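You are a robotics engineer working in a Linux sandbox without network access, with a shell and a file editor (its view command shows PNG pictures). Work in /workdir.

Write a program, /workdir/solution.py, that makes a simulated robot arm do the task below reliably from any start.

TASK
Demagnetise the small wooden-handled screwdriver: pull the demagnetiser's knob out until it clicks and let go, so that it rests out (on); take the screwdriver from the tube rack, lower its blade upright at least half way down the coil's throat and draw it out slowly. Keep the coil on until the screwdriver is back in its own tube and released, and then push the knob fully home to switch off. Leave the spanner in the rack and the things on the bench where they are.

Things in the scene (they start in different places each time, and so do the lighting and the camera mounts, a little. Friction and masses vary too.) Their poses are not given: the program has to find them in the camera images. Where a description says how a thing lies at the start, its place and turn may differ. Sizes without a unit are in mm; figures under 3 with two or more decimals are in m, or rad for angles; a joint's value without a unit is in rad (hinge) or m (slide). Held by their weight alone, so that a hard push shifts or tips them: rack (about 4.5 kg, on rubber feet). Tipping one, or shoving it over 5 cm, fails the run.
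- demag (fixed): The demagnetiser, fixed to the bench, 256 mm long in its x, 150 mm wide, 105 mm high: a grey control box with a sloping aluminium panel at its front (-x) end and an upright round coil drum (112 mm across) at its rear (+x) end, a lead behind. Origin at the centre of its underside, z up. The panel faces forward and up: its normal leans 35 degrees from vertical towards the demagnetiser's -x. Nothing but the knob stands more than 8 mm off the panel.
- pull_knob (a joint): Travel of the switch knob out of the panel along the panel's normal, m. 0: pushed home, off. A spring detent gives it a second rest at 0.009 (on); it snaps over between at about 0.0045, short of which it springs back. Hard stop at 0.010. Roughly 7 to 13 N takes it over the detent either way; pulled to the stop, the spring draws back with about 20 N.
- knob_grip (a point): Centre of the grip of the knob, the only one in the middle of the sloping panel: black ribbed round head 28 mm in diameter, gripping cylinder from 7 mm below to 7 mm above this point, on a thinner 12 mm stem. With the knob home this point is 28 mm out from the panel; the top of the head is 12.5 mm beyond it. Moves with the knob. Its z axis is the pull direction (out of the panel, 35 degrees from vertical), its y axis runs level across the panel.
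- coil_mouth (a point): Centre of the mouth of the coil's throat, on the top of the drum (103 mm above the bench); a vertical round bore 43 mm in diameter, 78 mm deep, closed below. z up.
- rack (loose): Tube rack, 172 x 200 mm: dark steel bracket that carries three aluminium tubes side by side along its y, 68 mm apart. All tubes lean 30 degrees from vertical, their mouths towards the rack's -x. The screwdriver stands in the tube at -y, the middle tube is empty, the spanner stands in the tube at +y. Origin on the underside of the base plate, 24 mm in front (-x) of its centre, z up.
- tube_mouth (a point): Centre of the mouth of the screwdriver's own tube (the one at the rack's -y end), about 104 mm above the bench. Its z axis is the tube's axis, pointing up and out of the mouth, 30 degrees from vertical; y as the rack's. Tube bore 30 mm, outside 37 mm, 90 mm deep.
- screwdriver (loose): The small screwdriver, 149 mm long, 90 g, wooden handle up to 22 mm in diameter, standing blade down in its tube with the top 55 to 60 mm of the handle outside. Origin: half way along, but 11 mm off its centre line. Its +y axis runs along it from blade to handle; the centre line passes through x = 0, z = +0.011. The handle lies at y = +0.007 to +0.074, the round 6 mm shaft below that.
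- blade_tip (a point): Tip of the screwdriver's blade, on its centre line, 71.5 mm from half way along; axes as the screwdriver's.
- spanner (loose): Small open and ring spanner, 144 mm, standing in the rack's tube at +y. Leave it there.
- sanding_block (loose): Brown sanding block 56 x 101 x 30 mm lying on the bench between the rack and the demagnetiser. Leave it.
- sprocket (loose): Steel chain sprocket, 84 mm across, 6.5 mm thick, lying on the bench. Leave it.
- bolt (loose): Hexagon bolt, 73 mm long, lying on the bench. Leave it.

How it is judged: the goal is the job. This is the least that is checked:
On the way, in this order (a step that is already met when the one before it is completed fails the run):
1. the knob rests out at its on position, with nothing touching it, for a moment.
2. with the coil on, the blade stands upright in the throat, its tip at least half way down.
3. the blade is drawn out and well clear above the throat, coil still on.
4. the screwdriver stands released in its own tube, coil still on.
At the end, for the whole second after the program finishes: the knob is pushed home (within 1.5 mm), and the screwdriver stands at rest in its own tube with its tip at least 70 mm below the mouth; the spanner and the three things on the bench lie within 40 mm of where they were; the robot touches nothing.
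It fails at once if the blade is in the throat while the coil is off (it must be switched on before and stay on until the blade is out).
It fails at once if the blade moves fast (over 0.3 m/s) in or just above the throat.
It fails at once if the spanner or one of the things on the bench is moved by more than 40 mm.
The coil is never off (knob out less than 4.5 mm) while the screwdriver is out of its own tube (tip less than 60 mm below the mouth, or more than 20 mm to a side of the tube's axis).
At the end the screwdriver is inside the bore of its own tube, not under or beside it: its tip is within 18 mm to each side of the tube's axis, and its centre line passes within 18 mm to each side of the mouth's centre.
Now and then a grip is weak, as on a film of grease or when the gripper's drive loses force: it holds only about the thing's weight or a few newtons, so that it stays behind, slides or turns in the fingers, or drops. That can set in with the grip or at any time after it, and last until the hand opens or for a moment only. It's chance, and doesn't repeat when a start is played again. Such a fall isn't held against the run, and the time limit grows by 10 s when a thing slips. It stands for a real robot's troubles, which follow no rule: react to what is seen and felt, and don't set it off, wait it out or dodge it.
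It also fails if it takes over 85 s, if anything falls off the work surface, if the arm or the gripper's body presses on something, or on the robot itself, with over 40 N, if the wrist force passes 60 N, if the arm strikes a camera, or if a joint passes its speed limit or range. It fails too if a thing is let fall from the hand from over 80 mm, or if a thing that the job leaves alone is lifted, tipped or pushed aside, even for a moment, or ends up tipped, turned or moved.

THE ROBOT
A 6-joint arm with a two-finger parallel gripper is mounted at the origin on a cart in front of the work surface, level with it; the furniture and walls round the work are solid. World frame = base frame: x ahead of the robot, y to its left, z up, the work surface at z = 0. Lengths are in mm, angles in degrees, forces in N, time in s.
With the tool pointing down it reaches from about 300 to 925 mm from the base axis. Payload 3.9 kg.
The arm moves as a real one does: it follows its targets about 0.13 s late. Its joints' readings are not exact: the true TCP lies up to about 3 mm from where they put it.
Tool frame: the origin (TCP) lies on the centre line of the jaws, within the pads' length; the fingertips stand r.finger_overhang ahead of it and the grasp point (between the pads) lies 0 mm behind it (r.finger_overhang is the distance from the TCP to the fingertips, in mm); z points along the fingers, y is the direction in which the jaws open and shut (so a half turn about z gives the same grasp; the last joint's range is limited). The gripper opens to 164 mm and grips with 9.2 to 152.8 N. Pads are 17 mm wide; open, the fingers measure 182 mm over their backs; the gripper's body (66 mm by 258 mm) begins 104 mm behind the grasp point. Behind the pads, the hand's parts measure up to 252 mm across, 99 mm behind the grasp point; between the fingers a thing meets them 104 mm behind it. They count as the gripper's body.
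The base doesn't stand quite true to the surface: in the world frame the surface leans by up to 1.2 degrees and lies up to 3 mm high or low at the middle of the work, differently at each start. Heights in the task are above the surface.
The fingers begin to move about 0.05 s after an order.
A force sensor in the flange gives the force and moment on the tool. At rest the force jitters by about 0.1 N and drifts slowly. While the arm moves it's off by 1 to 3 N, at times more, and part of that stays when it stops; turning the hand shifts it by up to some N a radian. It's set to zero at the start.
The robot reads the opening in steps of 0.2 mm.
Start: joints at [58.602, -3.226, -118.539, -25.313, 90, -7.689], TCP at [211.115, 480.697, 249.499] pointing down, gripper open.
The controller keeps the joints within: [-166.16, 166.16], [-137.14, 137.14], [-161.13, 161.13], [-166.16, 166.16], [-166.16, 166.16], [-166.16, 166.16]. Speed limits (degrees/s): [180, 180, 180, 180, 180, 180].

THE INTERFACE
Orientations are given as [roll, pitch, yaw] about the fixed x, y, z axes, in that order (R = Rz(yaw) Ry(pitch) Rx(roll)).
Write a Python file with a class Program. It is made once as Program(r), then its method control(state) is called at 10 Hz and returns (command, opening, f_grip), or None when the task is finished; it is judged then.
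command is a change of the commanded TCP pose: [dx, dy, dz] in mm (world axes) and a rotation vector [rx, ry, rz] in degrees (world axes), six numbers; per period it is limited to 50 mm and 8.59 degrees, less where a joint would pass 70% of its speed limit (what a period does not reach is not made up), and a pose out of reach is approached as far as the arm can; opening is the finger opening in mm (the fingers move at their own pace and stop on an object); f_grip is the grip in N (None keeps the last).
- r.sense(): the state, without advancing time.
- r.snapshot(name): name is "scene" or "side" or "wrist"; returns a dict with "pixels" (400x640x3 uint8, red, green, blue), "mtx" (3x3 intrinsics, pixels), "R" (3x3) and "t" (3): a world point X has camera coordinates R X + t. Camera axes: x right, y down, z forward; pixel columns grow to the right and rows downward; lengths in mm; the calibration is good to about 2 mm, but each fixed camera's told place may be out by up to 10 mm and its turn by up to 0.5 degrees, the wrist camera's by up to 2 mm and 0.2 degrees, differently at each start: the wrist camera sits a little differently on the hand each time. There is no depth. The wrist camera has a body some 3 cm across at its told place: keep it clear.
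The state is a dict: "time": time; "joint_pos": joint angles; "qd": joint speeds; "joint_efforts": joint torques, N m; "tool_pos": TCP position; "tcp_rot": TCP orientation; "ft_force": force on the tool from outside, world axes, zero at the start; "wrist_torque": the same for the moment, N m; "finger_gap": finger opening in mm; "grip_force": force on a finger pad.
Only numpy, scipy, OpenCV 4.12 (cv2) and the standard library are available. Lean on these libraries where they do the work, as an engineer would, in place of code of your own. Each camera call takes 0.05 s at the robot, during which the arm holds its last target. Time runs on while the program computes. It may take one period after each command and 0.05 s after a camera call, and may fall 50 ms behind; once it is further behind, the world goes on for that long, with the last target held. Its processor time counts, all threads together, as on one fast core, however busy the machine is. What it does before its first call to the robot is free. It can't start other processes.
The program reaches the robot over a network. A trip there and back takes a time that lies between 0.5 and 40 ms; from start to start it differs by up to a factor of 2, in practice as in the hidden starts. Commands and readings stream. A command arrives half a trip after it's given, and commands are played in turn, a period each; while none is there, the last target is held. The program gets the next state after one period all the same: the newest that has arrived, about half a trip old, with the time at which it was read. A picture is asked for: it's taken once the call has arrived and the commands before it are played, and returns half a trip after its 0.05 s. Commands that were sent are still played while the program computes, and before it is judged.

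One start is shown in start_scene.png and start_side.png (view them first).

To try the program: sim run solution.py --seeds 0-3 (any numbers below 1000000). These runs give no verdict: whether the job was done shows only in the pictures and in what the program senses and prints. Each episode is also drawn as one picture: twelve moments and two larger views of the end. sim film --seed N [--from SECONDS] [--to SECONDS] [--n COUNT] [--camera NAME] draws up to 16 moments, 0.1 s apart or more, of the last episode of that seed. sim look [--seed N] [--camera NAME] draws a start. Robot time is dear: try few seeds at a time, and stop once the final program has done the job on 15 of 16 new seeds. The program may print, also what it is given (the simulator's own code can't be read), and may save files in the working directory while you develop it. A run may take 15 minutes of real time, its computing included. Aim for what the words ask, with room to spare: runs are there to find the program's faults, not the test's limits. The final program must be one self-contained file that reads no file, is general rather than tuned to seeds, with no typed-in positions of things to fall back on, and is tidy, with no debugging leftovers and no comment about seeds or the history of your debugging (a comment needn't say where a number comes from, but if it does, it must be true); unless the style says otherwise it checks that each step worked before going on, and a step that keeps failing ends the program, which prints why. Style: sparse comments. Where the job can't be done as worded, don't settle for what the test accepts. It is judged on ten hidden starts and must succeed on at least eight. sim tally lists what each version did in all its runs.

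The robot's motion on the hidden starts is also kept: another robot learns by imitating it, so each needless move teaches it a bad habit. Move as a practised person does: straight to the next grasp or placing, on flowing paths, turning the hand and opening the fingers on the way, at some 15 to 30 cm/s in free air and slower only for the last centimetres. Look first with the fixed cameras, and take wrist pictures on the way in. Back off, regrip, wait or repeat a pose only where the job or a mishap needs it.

View /workdir/start_scene.png

View /workdir/start_side.png

```bash
cd /workdir; ls -la; sim --help; sim run --help; sim look --help; sim film --help; nproc; python3 -c "import cv2,scipy,numpy;print(cv2.__version__,scipy.__version__,numpy.__version__)"; pip list 2>/dev/null
```

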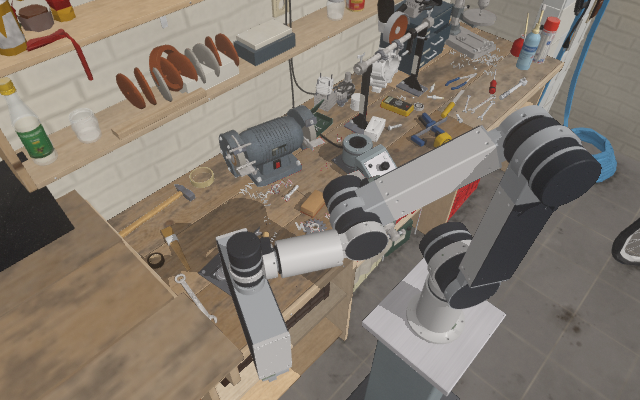

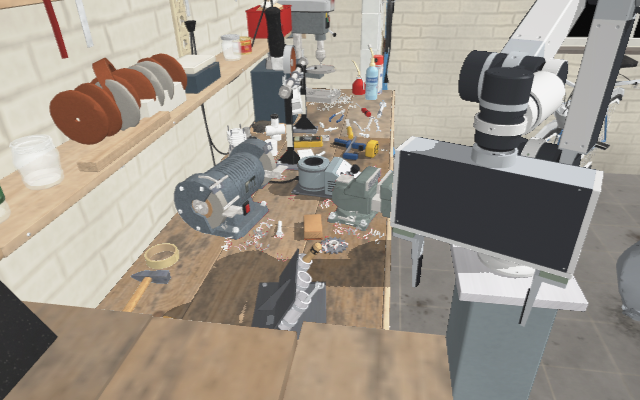

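```text
total 720
drwxr-xr-x  3 agent agent   4096 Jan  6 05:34 .
drwxr-xr-x 23 root  root    4096 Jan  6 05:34 ..
drwxr-xr-x  2 agent agent   4096 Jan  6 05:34 pics
-rw-r--r--  1 agent agent 382231 Jan  1  1970 start_scene.png
-rw-r--r--  1 agent agent 339280 Jan  1  1970 start_side.png
usage: sim [-h] {run,look,film,tally} ...

positional arguments:
  {run,look,film,tally}

options:
  -h, --help            show this help message and exit
usage: sim run [-h] [--seeds SEEDS] [--film] program

positional arguments:
  program

options:
  -h, --help     show this help message and exit
  --seeds SEEDS
  --film
usage: sim look [-h] [--seed SEED] [--camera CAMERA]

options:
  -h, --help       show this help message and exit
  --seed SEED
  --camera CAMERA
usage: sim film [-h] [--seed SEED] [--from START] [--to STOP] [--n N]
                [--camera CAMERA]

options:
  -h, --help       show this help message and exit
  --seed SEED
  --from START
  --to STOP
  --n N
  --camera CAMERA
4
4.12.0 1.16.1 2.3.5
```

```bash
cd /workdir; for s in 0 1 2; do for c in scene side wrist; do sim look --seed $s --camera $c; done; done; ls -la pics
cat > probe.py <<'E'
import numpy as np, pickle, time
class Program:
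    def __init__(s,r):
        s.r=r
        print([a for a in dir(r) if not a.startswith('_')], r.finger_overhang)
        st=r.sense(); print(st)
        d={n:r.snapshot(n) for n in ('scene','side','wrist')}
        np.set_printoptions(precision=3,suppress=True)
        for n,v in d.items(): print(n,v.keys(),v['mtx'],v['R'],-v['R'].T@v['t'],sep='\n')
        d['st']=st
        pickle.dump(d,open('/workdir/data/start_%d.pkl'%int(time.time()*1000),'wb'))
    def control(s,st): return None
E
mkdir -p data; sim run probe.py --seeds 0-1; ls data
```

```text
picture: /workdir/pics/look_1.png
picture: /workdir/pics/look_2.png
picture: /workdir/pics/look_3.png
picture: /workdir/pics/look_4.png
picture: /workdir/pics/look_5.png
picture: /workdir/pics/look_6.png
picture: /workdir/pics/look_7.png
picture: /workdir/pics/look_8.png
picture: /workdir/pics/look_9.png
total 3184
drwxr-xr-x 2 agent agent   4096 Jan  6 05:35 .
drwxr-xr-x 3 agent agent   4096 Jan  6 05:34 ..
-rw-r--r-- 1 agent agent 381859 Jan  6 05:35 look_1.png
-rw-r--r-- 1 agent agent 347606 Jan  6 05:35 look_2.png
-rw-r--r-- 1 agent agent 337913 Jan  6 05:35 look_3.png
-rw-r--r-- 1 agent agent 393731 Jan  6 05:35 look_4.png
-rw-r--r-- 1 agent agent 347000 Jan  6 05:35 look_5.png
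-rw-r--r-- 1 agent agent 338123 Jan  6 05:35 look_6.png
-rw-r--r-- 1 agent agent 399373 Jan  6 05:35 look_7.png
-rw-r--r-- 1 agent agent 349625 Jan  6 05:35 look_8.png
-rw-r--r-- 1 agent agent 338626 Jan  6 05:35 look_9.png
seed 0: ran (1.52 s)
  peaks (forces smoothed over 0.04 s; joint_speed as a share of its limit): {'wrist_N': 0.05, 'joint_speed': 0.0}
  printed:
    ['PlanningError', 'finger_overhang', 'sense', 'snapshot'] 11.0
    {'time': 0.0, 'joint_pos': array([  58.6005502 ,   -3.22302337, -118.57279985,  -25.28858899,
             90.00045898,   -7.69335792]), 'qd': array([ 0.04729974, -0.05989631, -0.11090588, -0.06643565, -0.05903263,
            0.01168802]), 'joint_efforts': array([-4.90015715e-02, -3.16855502e+01,  2.93915064e+01, -7.81254781e+00,
           -4.03567023e-02,  2.10501363e-02]), 'tool_pos': array([210.92405929, 480.35915982, 249.05992957]), 'tcp_rot': array([-1.79991354e+02,  6.05752790e-02,  6.62939124e+01]), 'ft_force': array([0., 0., 0.]), 'wrist_torque': array([-5.33934054e-05, -7.51262272e-04,  4.54446361e-04]), 'grip_force': 0.0, 'finger_gap': 164.052}
    scene
    dict_keys(['pixels', 'mtx', 'R', 't'])
    [[459.908   0.    320.536]
     [  0.    459.908 191.551]
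     [  0.      0.      1.   ]]
    [[-0.77  -0.638 -0.026]
     [-0.451  0.572 -0.685]
     [ 0.452 -0.516 -0.728]]
    [-193.58   715.54  1232.796]
    side
    dict_keys(['pixels', 'mtx', 'R', 't'])
    [[439.26    0.    319.696]
     [  0.    439.26  200.459]
     [  0.      0.      1.   ]]
    [[-0.984 -0.179 -0.011]
     [-0.081  0.499 -0.863]
     [ 0.16  -0.848 -0.506]]
    [ 325.011 1033.763  759.675]
    wrist
    dict_keys(['pixels', 'mtx', 'R', 't'])
    [[292.931   0.    320.941]
     [  0.    292.931 200.298]
     [  0.      0.      1.   ]]
    [[ 0.915 -0.404  0.001]
     [-0.393 -0.89   0.231]
     [-0.093 -0.212 -0.973]]
    [259.926 547.138 471.893]
seed 1: ran (1.51 s)
  peaks (forces smoothed over 0.04 s; joint_speed as a share of its limit): {'wrist_N': 0.05, 'joint_speed': 0.0}
  printed:
    ['PlanningError', 'finger_overhang', 'sense', 'snapshot'] 11.0
    {'time': 0.0, 'joint_pos': array([  58.6028157 ,   -3.2207333 , -118.5758532 ,  -25.29040871,
             90.0012034 ,   -7.68812085]), 'qd': array([-0.02368245, -0.01699478, -0.07520208,  0.01387811,  0.07994156,
            0.07403482]), 'joint_efforts': array([-4.06846313e-01, -3.09758605e+01,  2.96679347e+01, -7.86183899e+00,
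           -4.96933799e-03,  4.88387114e-02]), 'tool_pos': array([210.89376115, 480.35631722, 249.01723806]), 'tcp_rot': array([-1.79990150e+02,  6.39685110e-02,  6.62909414e+01]), 'ft_force': array([0., 0., 0.]), 'wrist_torque': array([0.00870756, 0.0058047 , 0.0032811 ]), 'grip_force': 0.0, 'finger_gap': 164.052}
    scene
    dict_keys(['pixels', 'mtx', 'R', 't'])
    [[459.908   0.    320.536]
     [  0.    459.908 191.551]
     [  0.      0.      1.   ]]
    [[-0.739 -0.673  0.007]
     [-0.492  0.534 -0.688]
     [ 0.459 -0.512 -0.726]]
    [-155.816  750.107 1230.502]
    side
    dict_keys(['pixels', 'mtx', 'R', 't'])
    [[439.26    0.    319.696]
     [  0.    439.26  200.459]
     [  0.      0.      1.   ]]
    [[-0.987 -0.161  0.012]
     [-0.092  0.503 -0.86 ]
     [ 0.133 -0.849 -0.511]]
    [ 355.188 1047.569  770.041]
    wrist
    dict_keys(['pixels', 'mtx', 'R', 't'])
    [[292.931   0.    320.941]
     [  0.    292.931 200.298]
     [  0.      0.      1.   ]]
    [[ 0.915 -0.404  0.001]
     [-0.393 -0.89   0.231]
     [-0.093 -0.212 -0.973]]
    [259.923 547.139 471.888]
2 run
start_1799213733934.pkl
start_1799213733980.pkl
```

```bash
cd /workdir; python3 -c "
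import cv2,numpy as np
im=[cv2.imread(f'pics/look_{i}.png') for i in range(1,10)]
print(im[0].shape)
cv2.imwrite('m.png',np.vstack([np.hstack(im[i*3:i*3+3]) for i in range(3)]))"
```

View /workdir/m.png

```text
(400, 640, 3)
```

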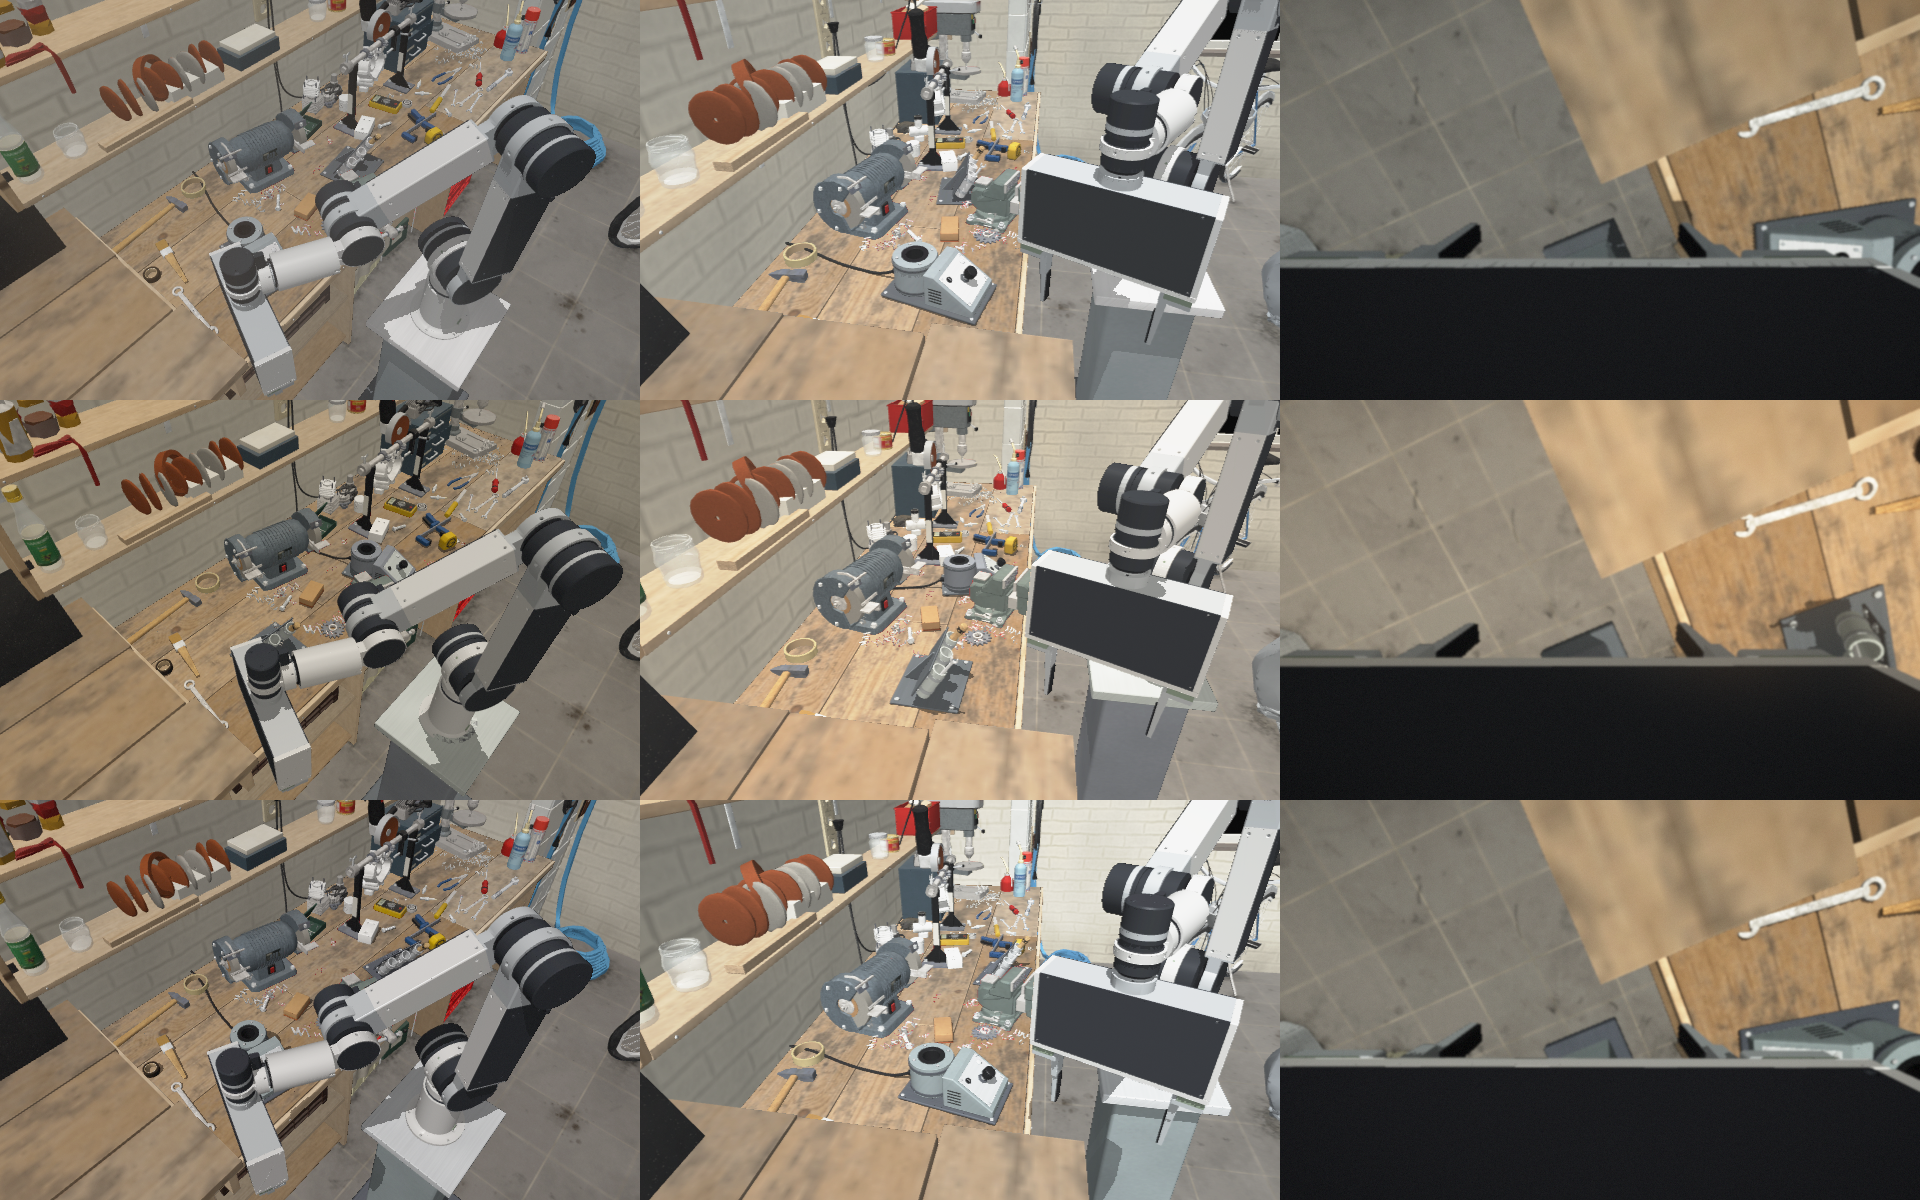

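```bash
cd /workdir; rm data/*; cat > probe.py <<'E'
import numpy as np, pickle, glob
class Program:
    def __init__(s,r):
        d={n:r.snapshot(n) for n in ('scene','side','wrist')}
        d['st']=r.sense()
        pickle.dump(d,open('/workdir/data/new.pkl','wb'))
    def control(s,st): return None
E
for s in $(seq 0 19); do sim run probe.py --seeds $s >/dev/null; mv data/new.pkl data/start_$s.pkl; done
cat > util.py <<'E'
import numpy as np,cv2,pickle
def load(s): return pickle.load(open(f'/workdir/data/start_{s}.pkl','rb'))
def proj(c,X):
    p=(np.asarray(X,float)@c['R'].T+c['t'])@c['mtx'].T
    return p[...,:2]/p[...,2:]
def ortho(c,z,x0=250,x1=950,y0=-600,y1=600,res=1.):
    xs=np.arange(x1,x0,-res);ys=np.arange(y1,y0,-res)
    Y,X=np.meshgrid(ys,xs);P=np.stack([X,Y,np.full_like(X,z)],-1)
    p=proj(c,P).astype(np.float32)
    return cv2.remap(c['pixels'],p[...,0],p[...,1],cv2.INTER_CUBIC)[...,::-1].copy()
E
python3 -c "
from util import *
o=[]
for s in range(20):
    d=load(s); o.append(cv2.resize(d['side']['pixels'][120:350,210:410,::-1],None,fx=2,fy=2,interpolation=cv2.INTER_CUBIC))
cv2.imwrite('m.png',np.vstack([np.hstack(o[i*5:i*5+5]) for i in range(4)]))
o=[]
for s in range(20):
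    d=load(s); o.append(cv2.resize(d['scene']['pixels'][100:310,180:430,::-1],None,fx=1.6,fy=1.6,interpolation=cv2.INTER_CUBIC))
cv2.imwrite('m2.png',np.vstack([np.hstack(o[i*5:i*5+5]) for i in range(4)]))
"
```

View /workdir/m.png

View /workdir/m2.png

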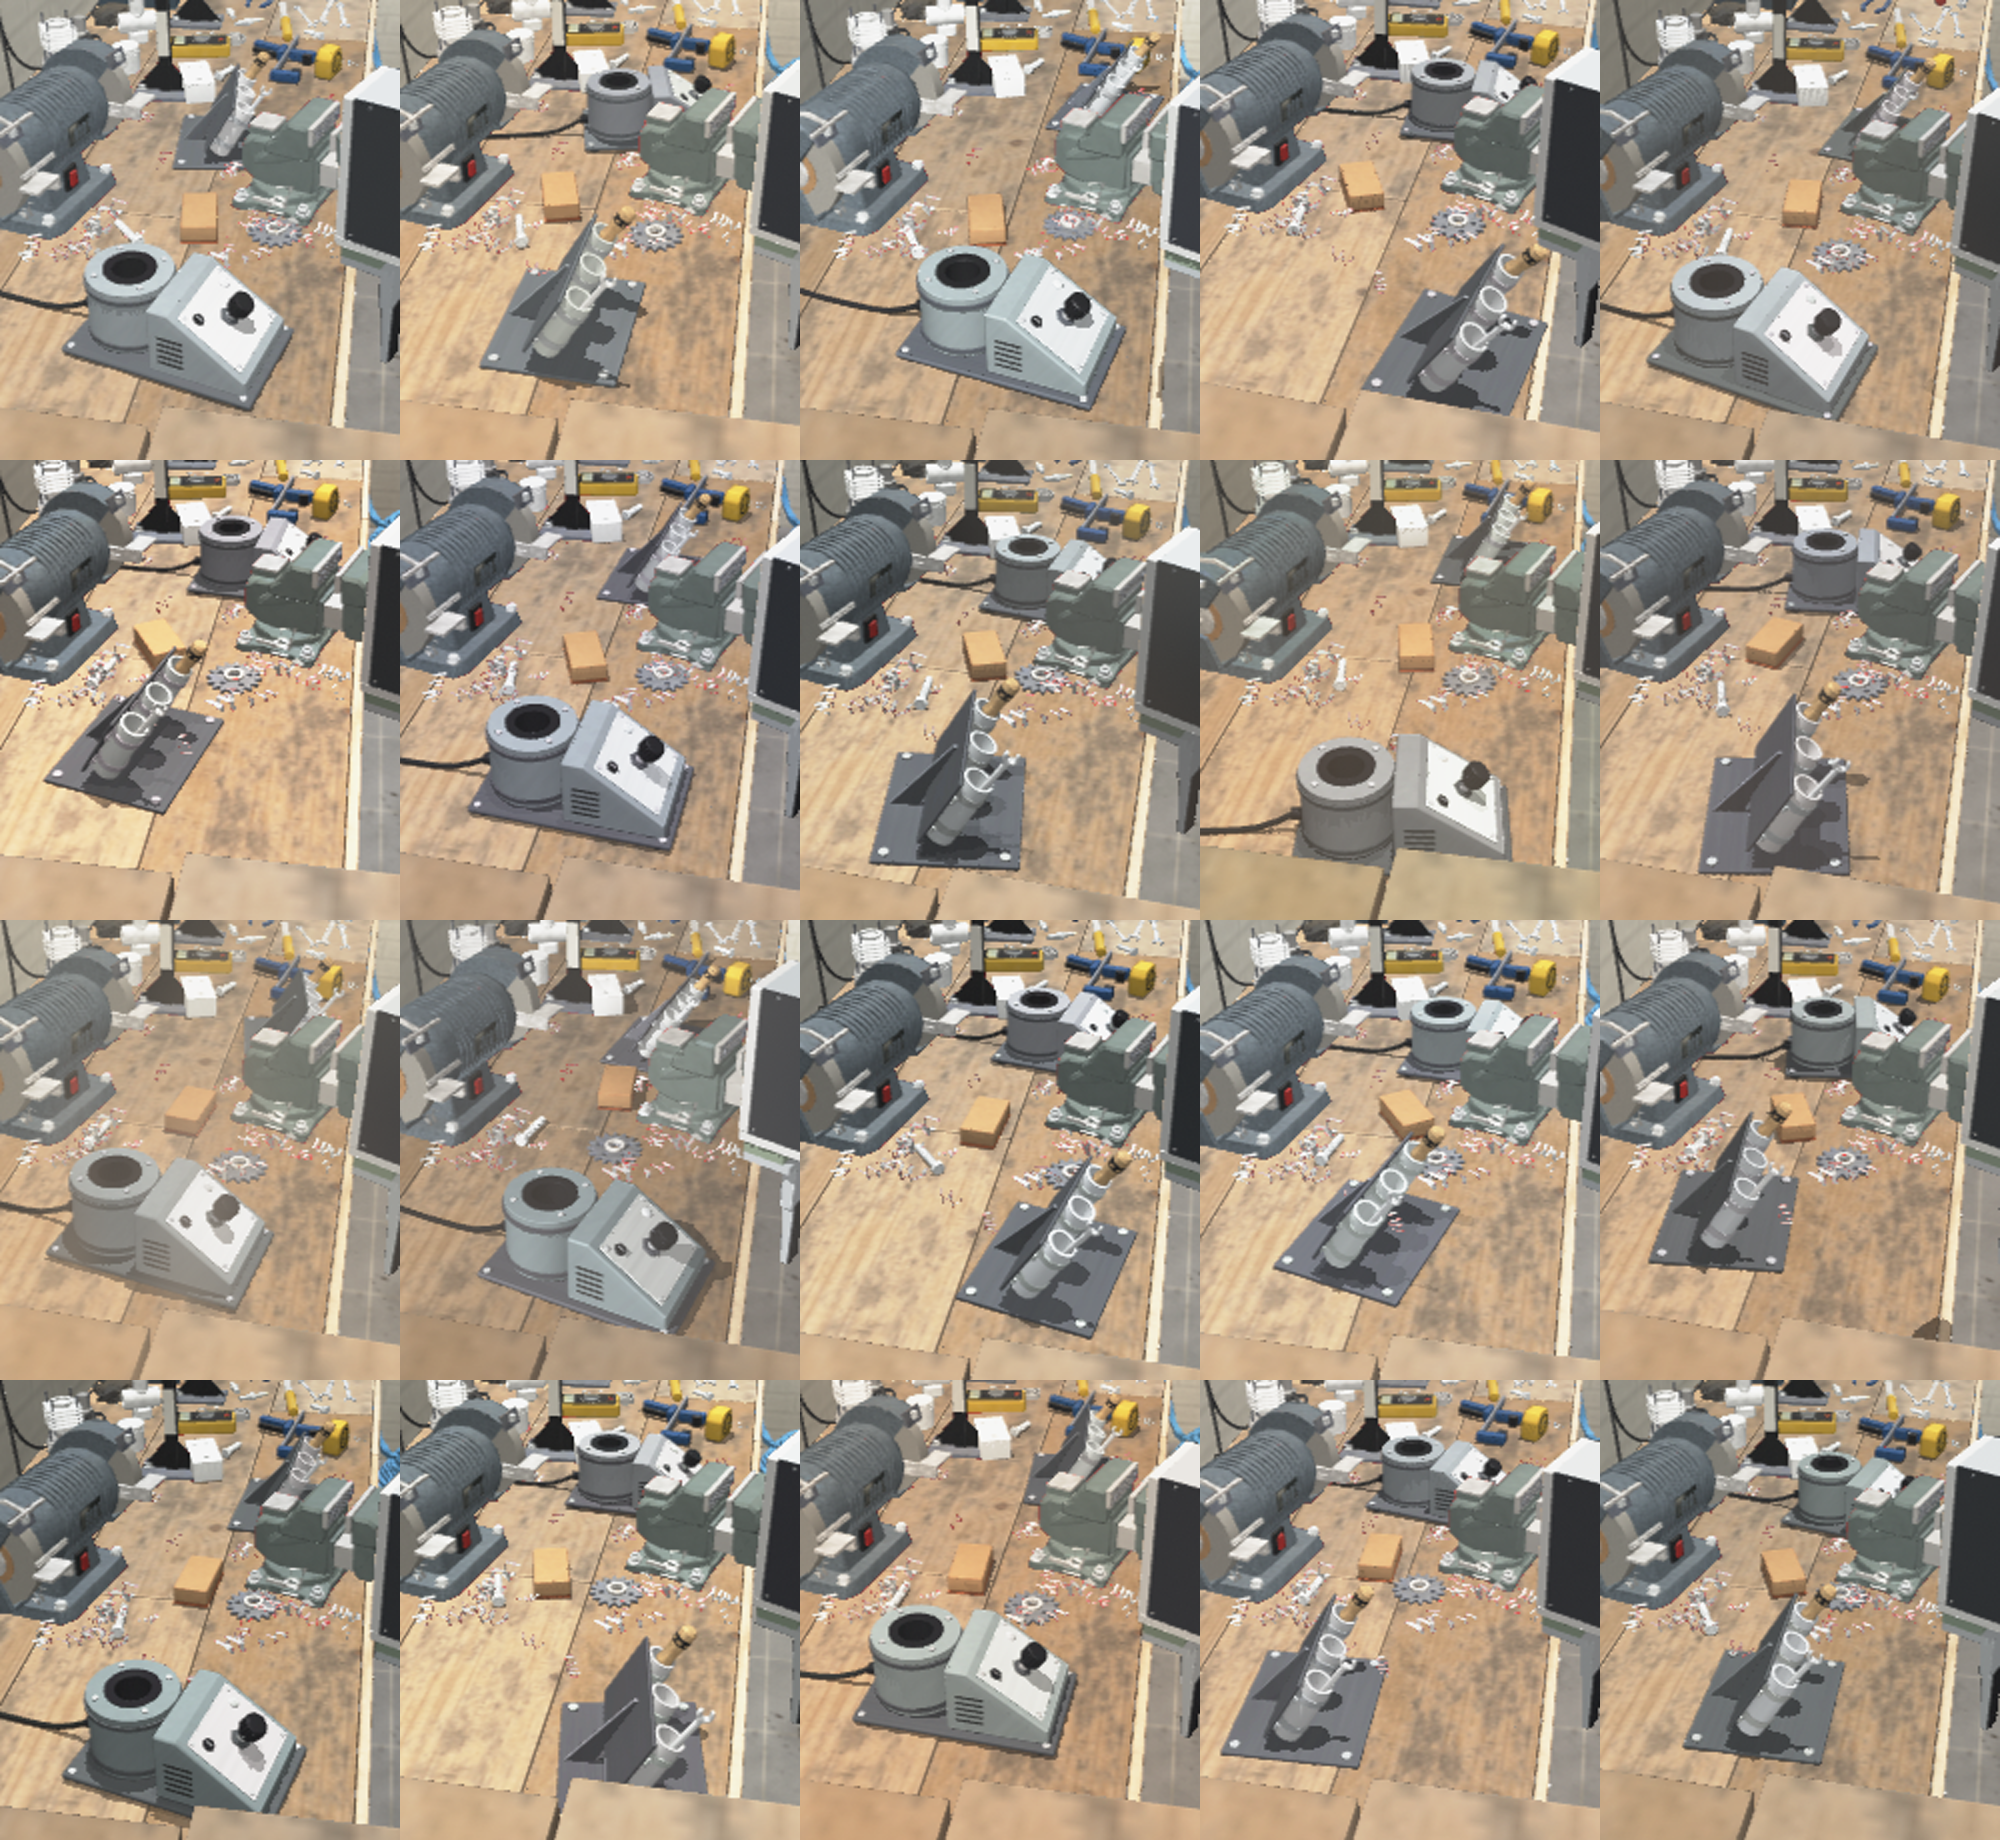

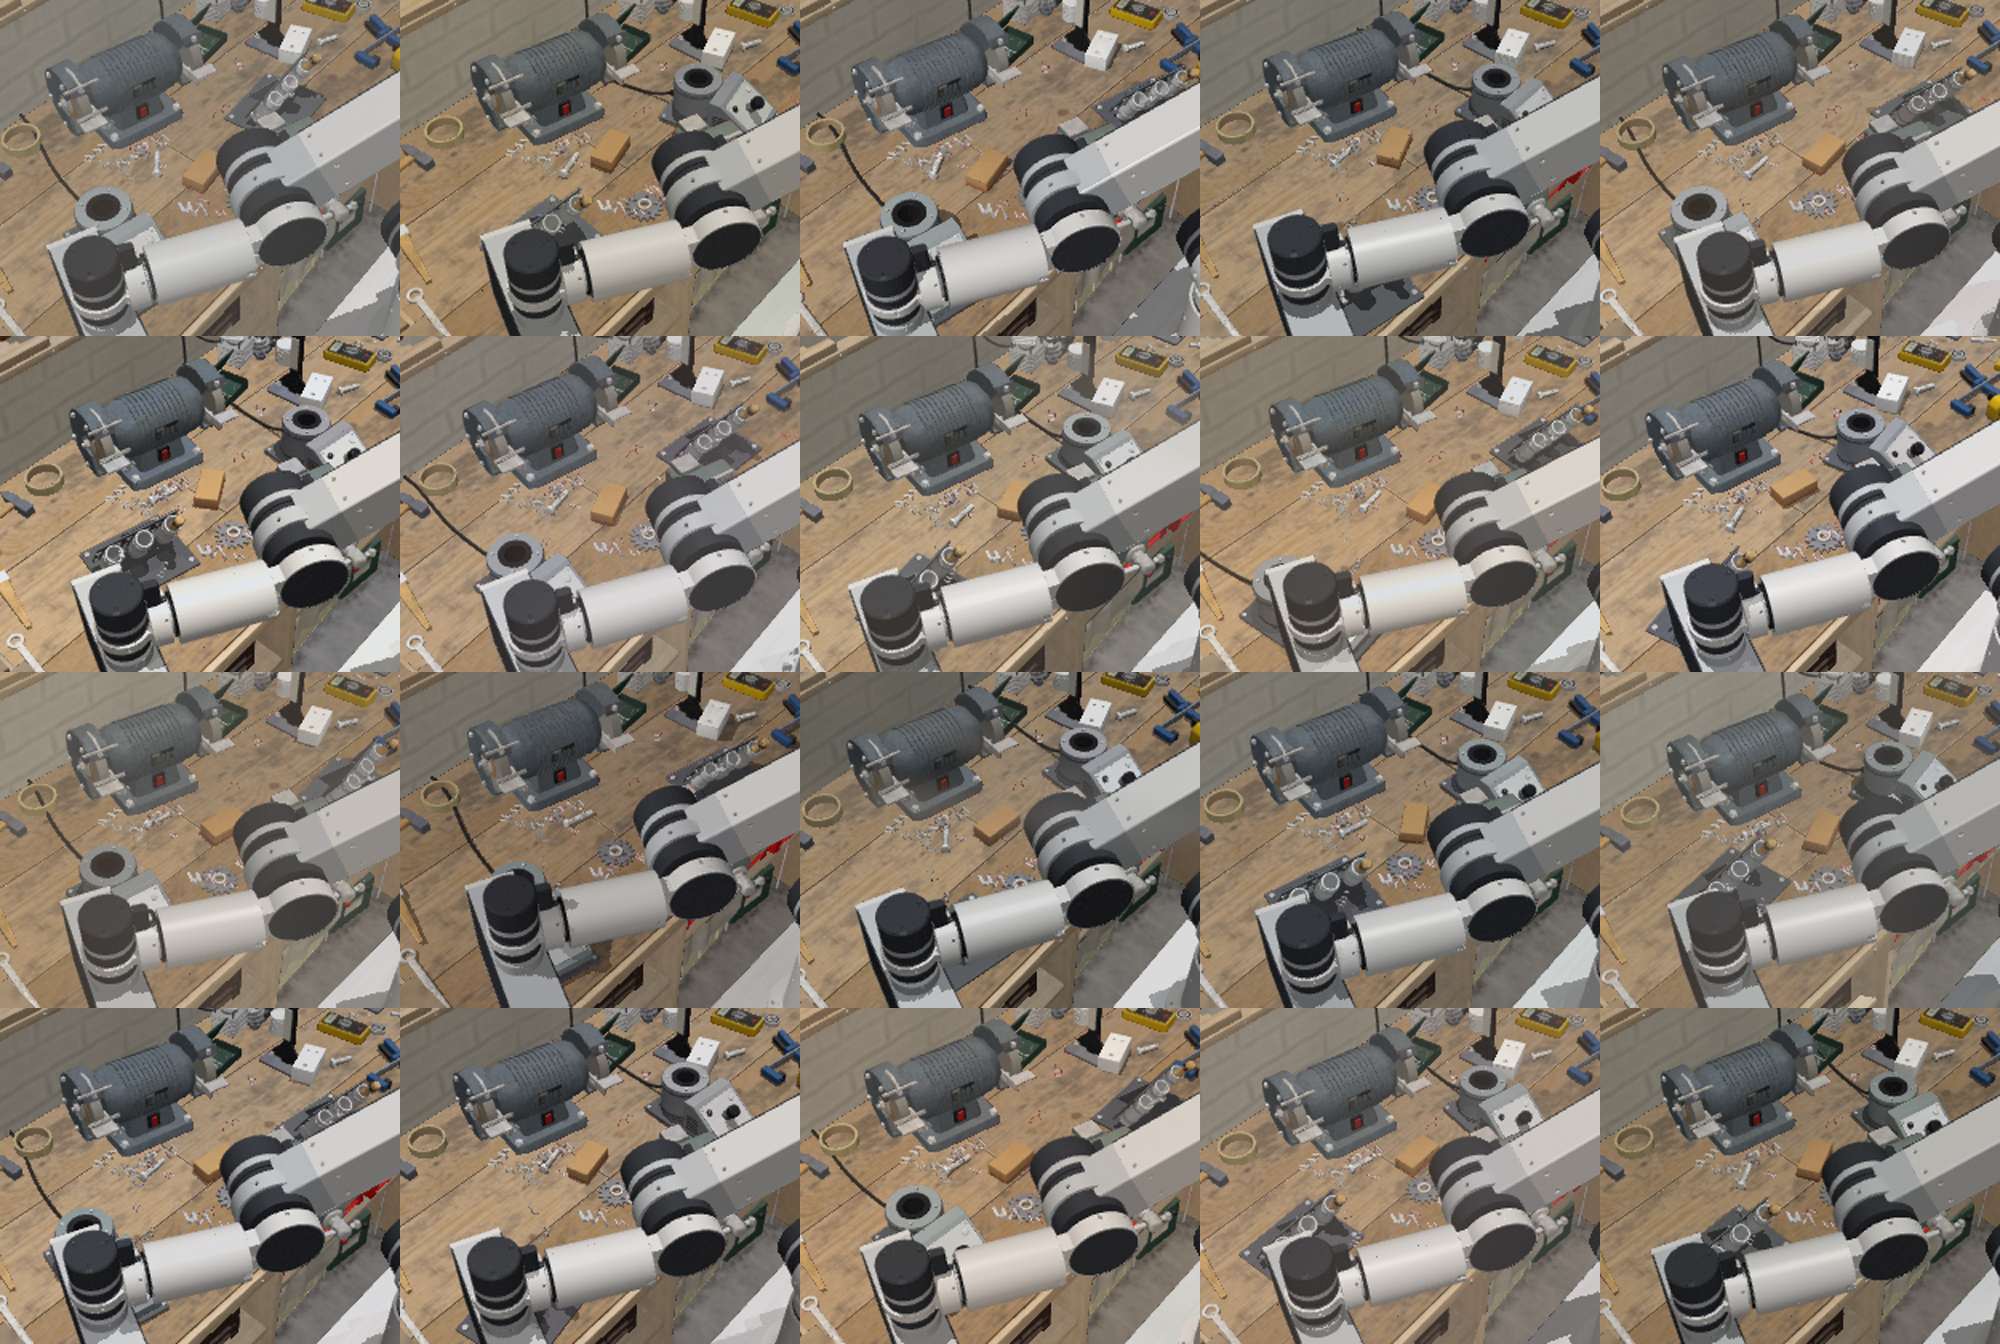

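```bash
cd /workdir; python3 -c "
from util import *
o=[]
for s in (0,1):
    d=load(s)
    for n in ('side','scene'):
        im=ortho(d[n],100,200,1000,-650,650,1.333)
        for x in range(200,1001,100):
            v=int((1000-x)/1.333);cv2.line(im,(0,v),(2000,v),(0,255,0),1);cv2.putText(im,str(x),(0,v),0,.5,(0,255,255))
        for y in range(-600,601,100):
            u=int((650-y)/1.333);cv2.line(im,(u,0),(u,2000),(0,255,0),1);cv2.putText(im,str(y),(u,12),0,.5,(0,255,255))
        o.append(im)
cv2.imwrite('m.png',np.vstack([np.hstack(o[:2]),np.hstack(o[2:])]))
"
```

View /workdir/m.png

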